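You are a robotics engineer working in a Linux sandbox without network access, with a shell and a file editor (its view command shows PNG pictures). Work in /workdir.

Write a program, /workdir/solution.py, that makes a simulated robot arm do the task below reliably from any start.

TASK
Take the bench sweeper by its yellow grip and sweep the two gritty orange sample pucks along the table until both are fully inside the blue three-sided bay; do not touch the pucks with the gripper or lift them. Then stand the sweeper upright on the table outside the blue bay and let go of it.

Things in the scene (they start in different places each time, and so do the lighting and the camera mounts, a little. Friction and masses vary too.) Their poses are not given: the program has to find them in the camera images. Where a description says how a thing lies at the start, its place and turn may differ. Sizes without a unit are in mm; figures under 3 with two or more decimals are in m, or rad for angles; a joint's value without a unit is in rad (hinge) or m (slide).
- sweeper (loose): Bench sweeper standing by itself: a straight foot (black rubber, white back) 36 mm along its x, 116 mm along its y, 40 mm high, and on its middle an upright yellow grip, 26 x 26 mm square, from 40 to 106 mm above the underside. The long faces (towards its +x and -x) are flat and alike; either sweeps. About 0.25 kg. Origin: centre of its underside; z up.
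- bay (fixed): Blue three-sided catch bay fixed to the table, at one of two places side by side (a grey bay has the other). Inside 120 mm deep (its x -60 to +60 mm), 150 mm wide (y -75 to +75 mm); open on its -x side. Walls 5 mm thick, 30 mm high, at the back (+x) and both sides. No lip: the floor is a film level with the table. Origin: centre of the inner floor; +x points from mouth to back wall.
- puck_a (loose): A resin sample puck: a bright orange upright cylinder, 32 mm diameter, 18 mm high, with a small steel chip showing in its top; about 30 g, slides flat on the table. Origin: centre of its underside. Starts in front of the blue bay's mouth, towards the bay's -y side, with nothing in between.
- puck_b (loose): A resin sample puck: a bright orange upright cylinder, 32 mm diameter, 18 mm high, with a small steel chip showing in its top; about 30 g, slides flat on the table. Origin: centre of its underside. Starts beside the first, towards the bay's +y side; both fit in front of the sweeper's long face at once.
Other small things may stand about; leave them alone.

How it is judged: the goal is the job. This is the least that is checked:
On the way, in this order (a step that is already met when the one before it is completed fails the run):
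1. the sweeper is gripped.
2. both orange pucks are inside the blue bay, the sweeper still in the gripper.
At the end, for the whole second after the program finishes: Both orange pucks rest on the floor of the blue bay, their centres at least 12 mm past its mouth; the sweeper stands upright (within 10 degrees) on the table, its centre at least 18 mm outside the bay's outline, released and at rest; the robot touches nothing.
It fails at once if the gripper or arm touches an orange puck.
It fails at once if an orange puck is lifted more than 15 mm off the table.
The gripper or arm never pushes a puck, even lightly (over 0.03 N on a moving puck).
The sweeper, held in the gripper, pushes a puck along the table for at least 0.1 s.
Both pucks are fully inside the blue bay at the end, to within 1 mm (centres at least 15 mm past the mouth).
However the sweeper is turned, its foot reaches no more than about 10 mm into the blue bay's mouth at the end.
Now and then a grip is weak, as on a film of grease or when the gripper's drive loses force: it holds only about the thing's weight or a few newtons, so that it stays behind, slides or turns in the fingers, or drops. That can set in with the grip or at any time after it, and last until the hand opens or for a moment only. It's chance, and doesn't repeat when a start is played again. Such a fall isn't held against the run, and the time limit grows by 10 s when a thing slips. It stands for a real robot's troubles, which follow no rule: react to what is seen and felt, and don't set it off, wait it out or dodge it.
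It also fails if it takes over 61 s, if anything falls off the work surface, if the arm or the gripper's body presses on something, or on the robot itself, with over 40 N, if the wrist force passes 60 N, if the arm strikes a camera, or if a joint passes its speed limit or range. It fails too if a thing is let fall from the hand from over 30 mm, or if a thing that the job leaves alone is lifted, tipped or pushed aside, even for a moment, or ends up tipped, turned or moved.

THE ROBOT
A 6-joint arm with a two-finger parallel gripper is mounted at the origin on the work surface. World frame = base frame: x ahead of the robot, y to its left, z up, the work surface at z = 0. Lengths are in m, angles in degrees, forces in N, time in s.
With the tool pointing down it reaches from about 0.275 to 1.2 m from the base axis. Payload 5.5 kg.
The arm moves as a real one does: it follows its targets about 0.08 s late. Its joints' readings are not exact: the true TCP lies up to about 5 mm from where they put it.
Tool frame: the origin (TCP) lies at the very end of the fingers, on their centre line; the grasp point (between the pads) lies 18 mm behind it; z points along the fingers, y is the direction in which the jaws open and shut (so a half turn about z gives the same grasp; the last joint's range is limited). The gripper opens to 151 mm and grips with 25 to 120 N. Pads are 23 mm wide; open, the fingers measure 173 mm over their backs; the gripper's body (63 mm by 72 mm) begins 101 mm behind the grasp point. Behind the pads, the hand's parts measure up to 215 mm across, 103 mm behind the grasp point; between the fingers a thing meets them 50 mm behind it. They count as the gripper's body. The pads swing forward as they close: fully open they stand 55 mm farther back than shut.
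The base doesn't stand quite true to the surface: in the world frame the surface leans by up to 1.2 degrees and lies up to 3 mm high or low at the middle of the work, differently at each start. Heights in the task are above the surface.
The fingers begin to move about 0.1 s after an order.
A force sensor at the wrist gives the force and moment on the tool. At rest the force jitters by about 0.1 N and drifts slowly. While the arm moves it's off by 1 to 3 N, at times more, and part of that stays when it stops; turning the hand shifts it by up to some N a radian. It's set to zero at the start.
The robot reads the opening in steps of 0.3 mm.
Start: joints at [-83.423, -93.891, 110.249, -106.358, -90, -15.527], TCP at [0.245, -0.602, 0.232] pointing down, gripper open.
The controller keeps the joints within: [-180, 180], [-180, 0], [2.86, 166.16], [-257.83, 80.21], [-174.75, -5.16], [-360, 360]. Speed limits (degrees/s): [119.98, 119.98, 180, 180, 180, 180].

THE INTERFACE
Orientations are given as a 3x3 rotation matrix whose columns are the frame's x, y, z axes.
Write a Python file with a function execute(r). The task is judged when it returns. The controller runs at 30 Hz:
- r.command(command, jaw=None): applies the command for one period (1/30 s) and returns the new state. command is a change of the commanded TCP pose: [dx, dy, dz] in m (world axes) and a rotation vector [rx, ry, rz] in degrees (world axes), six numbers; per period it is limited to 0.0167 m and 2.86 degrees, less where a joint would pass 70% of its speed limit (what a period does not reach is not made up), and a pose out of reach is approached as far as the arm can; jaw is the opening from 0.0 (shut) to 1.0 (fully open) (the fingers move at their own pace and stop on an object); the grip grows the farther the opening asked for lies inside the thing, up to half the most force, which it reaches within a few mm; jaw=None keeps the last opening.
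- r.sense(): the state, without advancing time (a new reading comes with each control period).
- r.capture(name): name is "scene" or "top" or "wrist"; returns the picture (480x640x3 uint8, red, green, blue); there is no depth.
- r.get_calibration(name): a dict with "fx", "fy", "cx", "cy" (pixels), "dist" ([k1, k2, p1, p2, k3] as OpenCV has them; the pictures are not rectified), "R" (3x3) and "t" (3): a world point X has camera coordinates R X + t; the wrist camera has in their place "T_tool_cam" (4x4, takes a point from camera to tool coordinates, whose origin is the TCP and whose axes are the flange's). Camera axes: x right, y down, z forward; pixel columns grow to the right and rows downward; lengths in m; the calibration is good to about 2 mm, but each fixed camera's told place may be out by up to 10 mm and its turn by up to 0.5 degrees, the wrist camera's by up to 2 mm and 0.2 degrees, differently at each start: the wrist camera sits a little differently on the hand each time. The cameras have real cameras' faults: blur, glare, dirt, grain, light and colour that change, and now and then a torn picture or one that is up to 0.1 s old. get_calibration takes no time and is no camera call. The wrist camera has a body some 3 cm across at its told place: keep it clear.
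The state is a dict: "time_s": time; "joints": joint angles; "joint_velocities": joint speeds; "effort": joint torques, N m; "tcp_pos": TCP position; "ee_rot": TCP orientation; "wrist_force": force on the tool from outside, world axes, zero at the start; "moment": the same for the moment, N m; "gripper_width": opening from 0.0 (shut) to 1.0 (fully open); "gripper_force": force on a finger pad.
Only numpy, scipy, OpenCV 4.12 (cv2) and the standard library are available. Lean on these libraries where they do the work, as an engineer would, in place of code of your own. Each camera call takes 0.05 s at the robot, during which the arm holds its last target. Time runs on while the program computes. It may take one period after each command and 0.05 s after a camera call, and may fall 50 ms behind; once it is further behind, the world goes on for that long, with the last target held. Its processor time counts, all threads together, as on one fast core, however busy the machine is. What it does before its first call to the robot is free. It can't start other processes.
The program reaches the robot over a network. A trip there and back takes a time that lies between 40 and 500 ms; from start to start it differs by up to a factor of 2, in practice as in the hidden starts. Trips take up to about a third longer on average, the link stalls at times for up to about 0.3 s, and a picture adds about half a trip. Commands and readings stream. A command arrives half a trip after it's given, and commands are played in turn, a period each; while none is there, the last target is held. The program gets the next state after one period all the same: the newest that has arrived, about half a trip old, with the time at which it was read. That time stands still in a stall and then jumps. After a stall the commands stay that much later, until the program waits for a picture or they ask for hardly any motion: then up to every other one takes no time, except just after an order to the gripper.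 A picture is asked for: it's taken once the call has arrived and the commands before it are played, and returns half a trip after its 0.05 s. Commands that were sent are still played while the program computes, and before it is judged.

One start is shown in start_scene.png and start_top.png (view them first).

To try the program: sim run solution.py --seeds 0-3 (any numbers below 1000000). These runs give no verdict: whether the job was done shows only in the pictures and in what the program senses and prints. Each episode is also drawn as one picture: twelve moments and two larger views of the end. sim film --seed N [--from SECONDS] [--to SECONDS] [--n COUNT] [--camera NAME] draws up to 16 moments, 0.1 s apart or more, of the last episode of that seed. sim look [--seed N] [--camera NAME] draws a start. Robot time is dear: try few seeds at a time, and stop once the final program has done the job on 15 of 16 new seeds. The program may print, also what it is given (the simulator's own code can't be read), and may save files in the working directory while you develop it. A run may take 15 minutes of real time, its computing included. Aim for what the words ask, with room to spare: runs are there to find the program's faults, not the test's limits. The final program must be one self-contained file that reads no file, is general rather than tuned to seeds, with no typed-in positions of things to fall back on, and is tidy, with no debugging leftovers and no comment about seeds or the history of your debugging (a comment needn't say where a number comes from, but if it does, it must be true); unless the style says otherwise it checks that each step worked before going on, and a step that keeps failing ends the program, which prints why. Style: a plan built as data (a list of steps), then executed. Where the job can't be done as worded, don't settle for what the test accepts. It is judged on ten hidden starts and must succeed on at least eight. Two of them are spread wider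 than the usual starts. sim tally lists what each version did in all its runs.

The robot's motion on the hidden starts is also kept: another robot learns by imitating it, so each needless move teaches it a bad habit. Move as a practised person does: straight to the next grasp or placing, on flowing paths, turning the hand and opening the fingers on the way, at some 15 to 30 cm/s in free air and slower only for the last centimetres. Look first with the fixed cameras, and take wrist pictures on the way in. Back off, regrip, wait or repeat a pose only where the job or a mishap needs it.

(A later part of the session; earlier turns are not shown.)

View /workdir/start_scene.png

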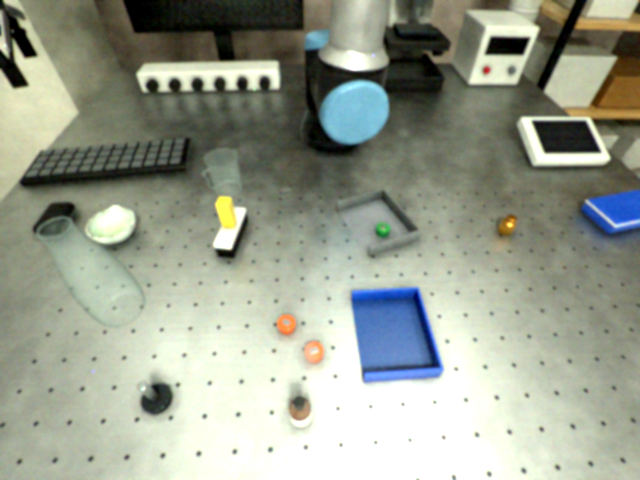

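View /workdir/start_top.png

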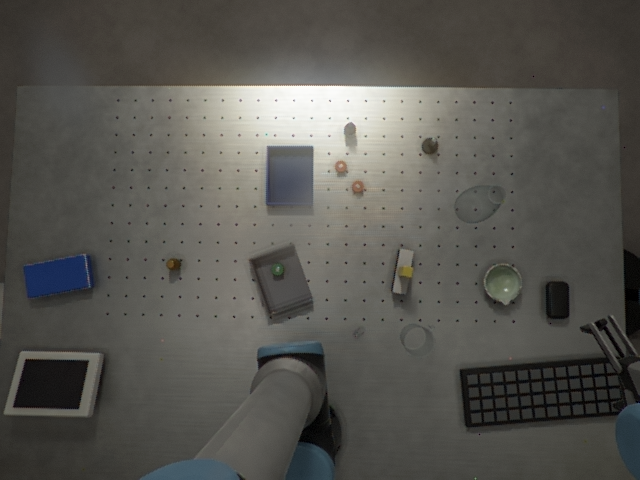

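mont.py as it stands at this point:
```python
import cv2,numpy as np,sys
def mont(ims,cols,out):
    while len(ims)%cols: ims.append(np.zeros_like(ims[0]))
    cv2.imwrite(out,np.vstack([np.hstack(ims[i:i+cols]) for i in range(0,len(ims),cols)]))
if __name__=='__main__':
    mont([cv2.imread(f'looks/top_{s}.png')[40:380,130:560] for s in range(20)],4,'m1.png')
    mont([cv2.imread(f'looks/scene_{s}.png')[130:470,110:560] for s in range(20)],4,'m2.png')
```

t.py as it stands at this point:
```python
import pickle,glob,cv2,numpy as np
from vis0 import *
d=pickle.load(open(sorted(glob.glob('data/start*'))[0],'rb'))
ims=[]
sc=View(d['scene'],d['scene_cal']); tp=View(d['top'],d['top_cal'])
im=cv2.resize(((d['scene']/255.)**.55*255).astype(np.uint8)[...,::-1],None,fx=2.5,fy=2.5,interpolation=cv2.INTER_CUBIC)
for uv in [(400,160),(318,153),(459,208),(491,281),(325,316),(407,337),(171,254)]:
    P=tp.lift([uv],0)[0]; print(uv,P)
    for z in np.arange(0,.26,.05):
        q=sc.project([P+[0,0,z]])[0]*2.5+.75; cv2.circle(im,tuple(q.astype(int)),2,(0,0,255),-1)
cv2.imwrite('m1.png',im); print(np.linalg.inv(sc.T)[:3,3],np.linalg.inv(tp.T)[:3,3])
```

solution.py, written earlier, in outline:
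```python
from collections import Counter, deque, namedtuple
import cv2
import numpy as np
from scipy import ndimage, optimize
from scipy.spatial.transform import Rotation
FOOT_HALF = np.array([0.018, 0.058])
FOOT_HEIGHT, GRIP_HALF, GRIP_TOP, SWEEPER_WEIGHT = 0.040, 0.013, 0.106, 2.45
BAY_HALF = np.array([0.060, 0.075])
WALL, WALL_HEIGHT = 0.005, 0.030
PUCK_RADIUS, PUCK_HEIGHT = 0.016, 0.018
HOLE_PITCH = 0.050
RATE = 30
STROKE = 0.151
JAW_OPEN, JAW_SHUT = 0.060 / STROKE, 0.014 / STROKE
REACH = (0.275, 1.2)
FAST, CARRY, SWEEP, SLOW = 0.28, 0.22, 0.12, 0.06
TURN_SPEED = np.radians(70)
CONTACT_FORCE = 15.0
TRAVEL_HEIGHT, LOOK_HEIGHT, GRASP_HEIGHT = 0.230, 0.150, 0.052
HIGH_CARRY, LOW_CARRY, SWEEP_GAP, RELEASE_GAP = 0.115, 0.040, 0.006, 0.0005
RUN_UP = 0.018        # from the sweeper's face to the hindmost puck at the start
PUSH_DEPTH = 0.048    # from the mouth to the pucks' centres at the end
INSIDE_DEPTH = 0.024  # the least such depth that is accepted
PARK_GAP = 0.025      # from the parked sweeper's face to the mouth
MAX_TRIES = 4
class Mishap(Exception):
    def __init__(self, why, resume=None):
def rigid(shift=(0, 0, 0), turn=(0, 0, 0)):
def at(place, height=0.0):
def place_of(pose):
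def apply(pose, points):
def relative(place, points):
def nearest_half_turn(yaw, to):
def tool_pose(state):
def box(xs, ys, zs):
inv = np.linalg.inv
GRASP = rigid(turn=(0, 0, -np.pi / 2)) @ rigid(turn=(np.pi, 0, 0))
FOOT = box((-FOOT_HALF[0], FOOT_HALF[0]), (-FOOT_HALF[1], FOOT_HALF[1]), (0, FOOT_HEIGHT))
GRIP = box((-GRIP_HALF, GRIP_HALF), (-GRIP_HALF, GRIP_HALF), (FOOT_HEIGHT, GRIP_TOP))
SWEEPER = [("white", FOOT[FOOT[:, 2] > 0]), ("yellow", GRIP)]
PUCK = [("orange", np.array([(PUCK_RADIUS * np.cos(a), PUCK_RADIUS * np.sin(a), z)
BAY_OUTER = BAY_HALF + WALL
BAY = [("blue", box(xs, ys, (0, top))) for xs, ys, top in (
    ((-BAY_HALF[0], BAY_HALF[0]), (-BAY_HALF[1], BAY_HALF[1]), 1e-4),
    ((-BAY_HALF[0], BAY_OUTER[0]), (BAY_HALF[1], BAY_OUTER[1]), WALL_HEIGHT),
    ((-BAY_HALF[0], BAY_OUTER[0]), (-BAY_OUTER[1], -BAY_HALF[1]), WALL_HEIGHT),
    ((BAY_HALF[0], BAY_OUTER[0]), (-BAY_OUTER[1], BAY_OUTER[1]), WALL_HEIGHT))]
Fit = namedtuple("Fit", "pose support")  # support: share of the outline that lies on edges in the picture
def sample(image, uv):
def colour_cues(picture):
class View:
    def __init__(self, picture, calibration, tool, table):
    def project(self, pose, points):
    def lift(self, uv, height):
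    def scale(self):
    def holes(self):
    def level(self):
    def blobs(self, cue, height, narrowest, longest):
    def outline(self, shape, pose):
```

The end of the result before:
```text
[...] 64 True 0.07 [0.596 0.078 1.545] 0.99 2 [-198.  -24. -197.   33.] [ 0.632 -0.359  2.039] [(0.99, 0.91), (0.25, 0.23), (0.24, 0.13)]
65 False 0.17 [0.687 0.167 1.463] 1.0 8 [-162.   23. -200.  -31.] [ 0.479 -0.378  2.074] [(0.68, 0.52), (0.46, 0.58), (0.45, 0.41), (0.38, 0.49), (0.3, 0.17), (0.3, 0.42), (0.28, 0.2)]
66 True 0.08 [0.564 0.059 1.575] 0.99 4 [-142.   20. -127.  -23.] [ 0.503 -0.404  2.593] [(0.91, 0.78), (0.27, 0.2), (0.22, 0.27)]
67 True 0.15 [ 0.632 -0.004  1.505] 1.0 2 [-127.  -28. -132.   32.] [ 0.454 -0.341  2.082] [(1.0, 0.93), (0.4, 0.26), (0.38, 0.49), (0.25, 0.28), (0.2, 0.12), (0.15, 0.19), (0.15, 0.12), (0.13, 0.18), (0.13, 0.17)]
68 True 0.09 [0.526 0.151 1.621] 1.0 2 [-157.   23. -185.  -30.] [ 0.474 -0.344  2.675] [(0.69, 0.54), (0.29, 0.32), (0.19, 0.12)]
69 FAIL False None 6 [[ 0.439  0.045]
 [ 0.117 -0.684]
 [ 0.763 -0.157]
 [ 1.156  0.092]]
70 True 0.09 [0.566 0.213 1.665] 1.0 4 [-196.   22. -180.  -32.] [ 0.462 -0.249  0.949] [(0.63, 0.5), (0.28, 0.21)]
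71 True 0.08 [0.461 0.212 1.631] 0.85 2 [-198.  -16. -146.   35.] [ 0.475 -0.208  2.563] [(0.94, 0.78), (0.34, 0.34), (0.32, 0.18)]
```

```bash
cd /workdir; cat > t.py <<'E'
import cv2,numpy as np
from solution import colour_cues
from mont import mont
ims=[]
for s in (15,31,39,50,62,69,32,47):
    im=cv2.imread(f'looks/top_{s}.png'); c=colour_cues(im[...,::-1].copy())
    ims+=[im[70:370,150:550],np.clip(np.dstack([c['blue'],c['yellow'],c['orange']])*900,0,255).astype(np.uint8)[70:370,150:550]]
    im=cv2.imread(f'looks/scene_{s}.png'); c=colour_cues(im[...,::-1].copy())
    ims+=[im[150:450,130:530],np.clip(np.dstack([c['blue'],c['yellow'],c['orange']])*900,0,255).astype(np.uint8)[150:450,130:530]]
mont(ims,4,'m3.png')
E
python3 t.py
```

View /workdir/m3.png

View /workdir/m2.png

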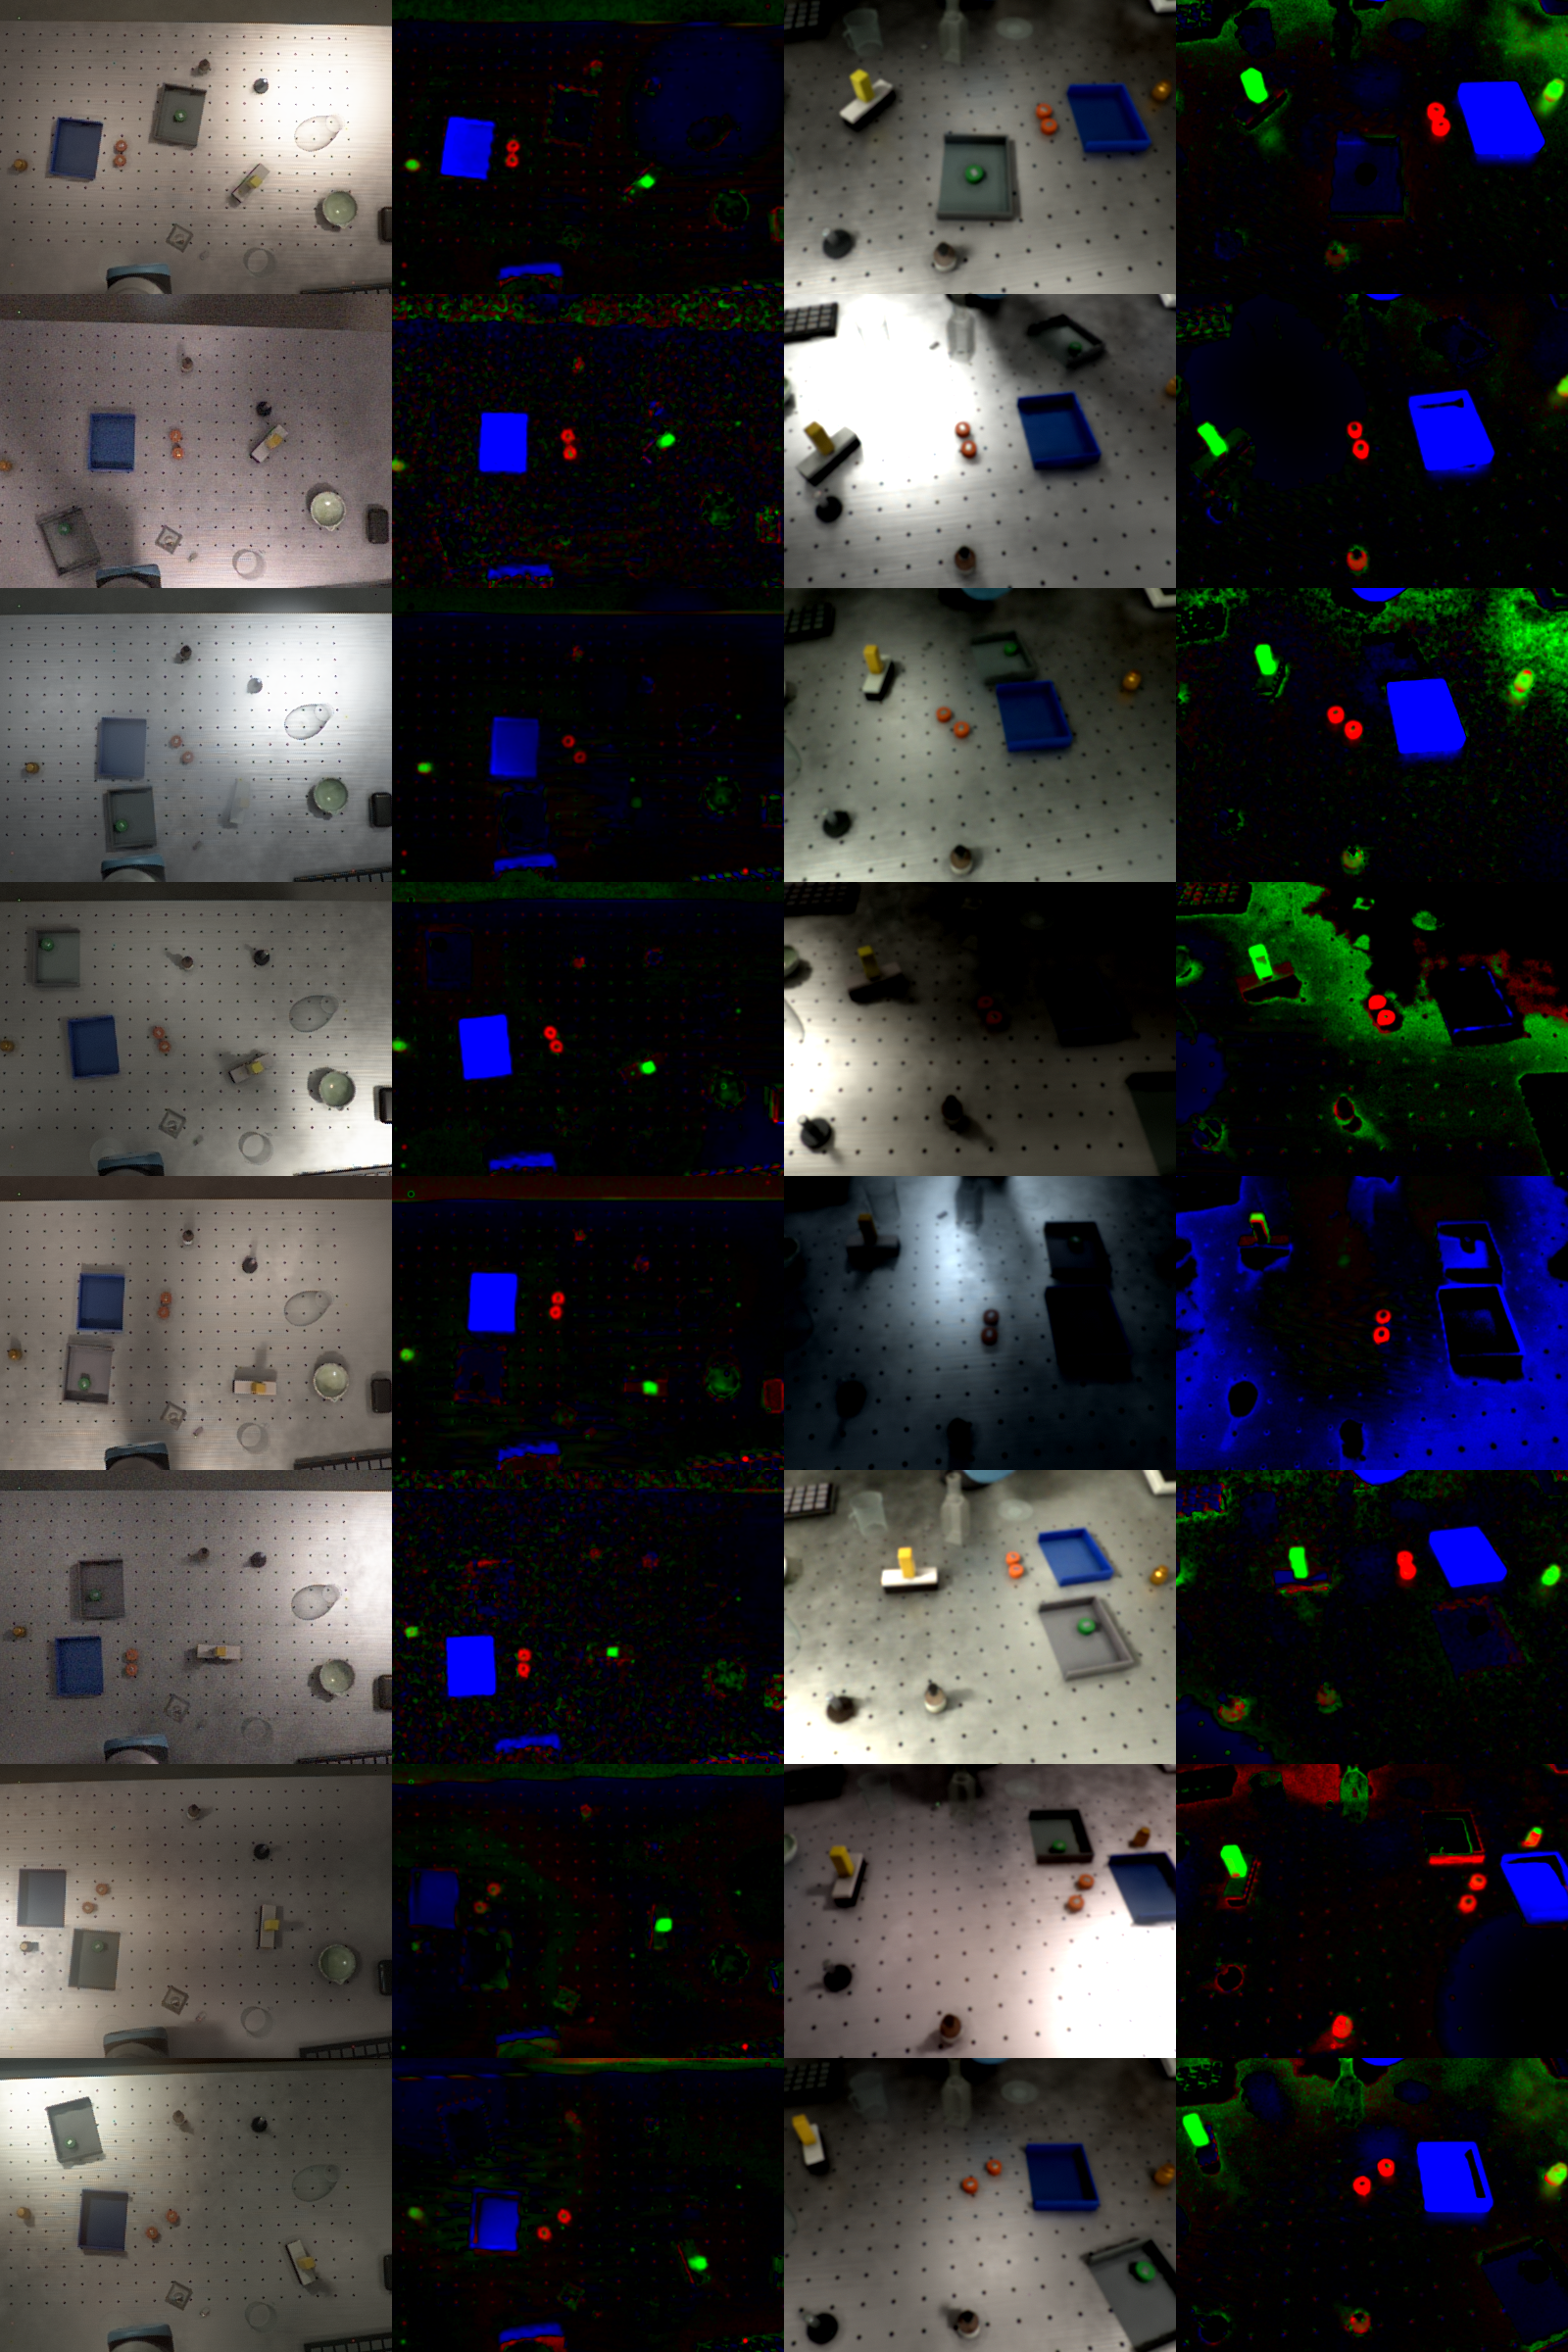

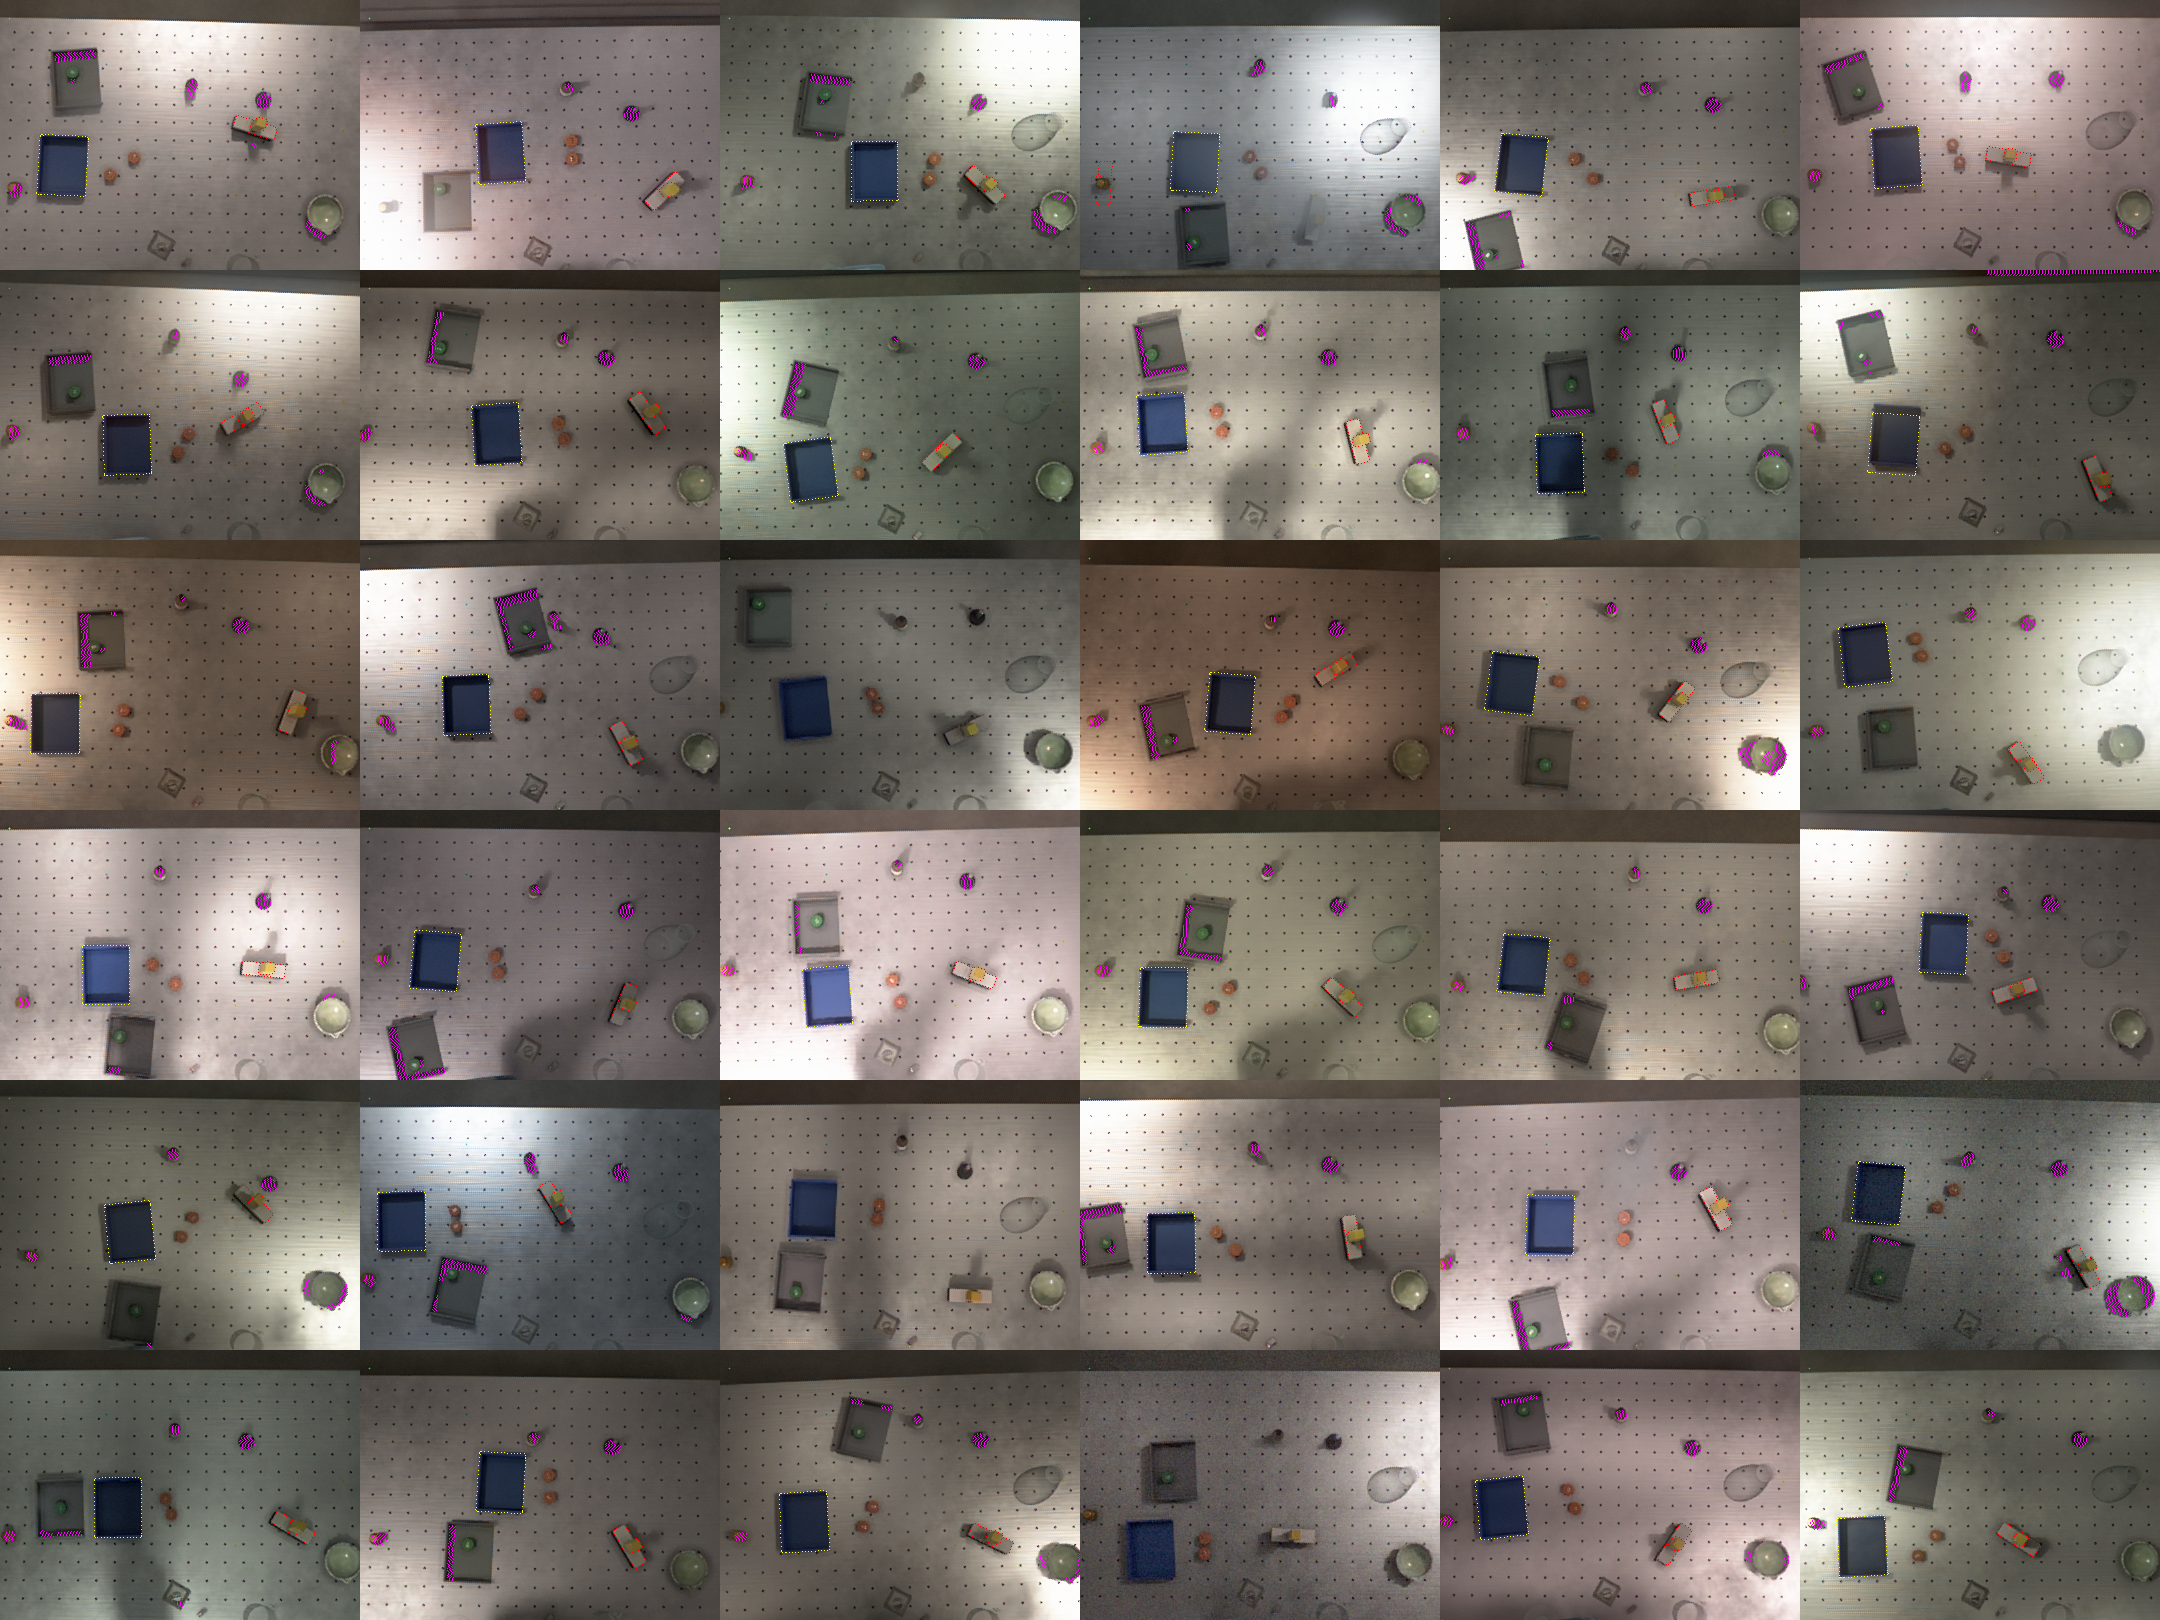

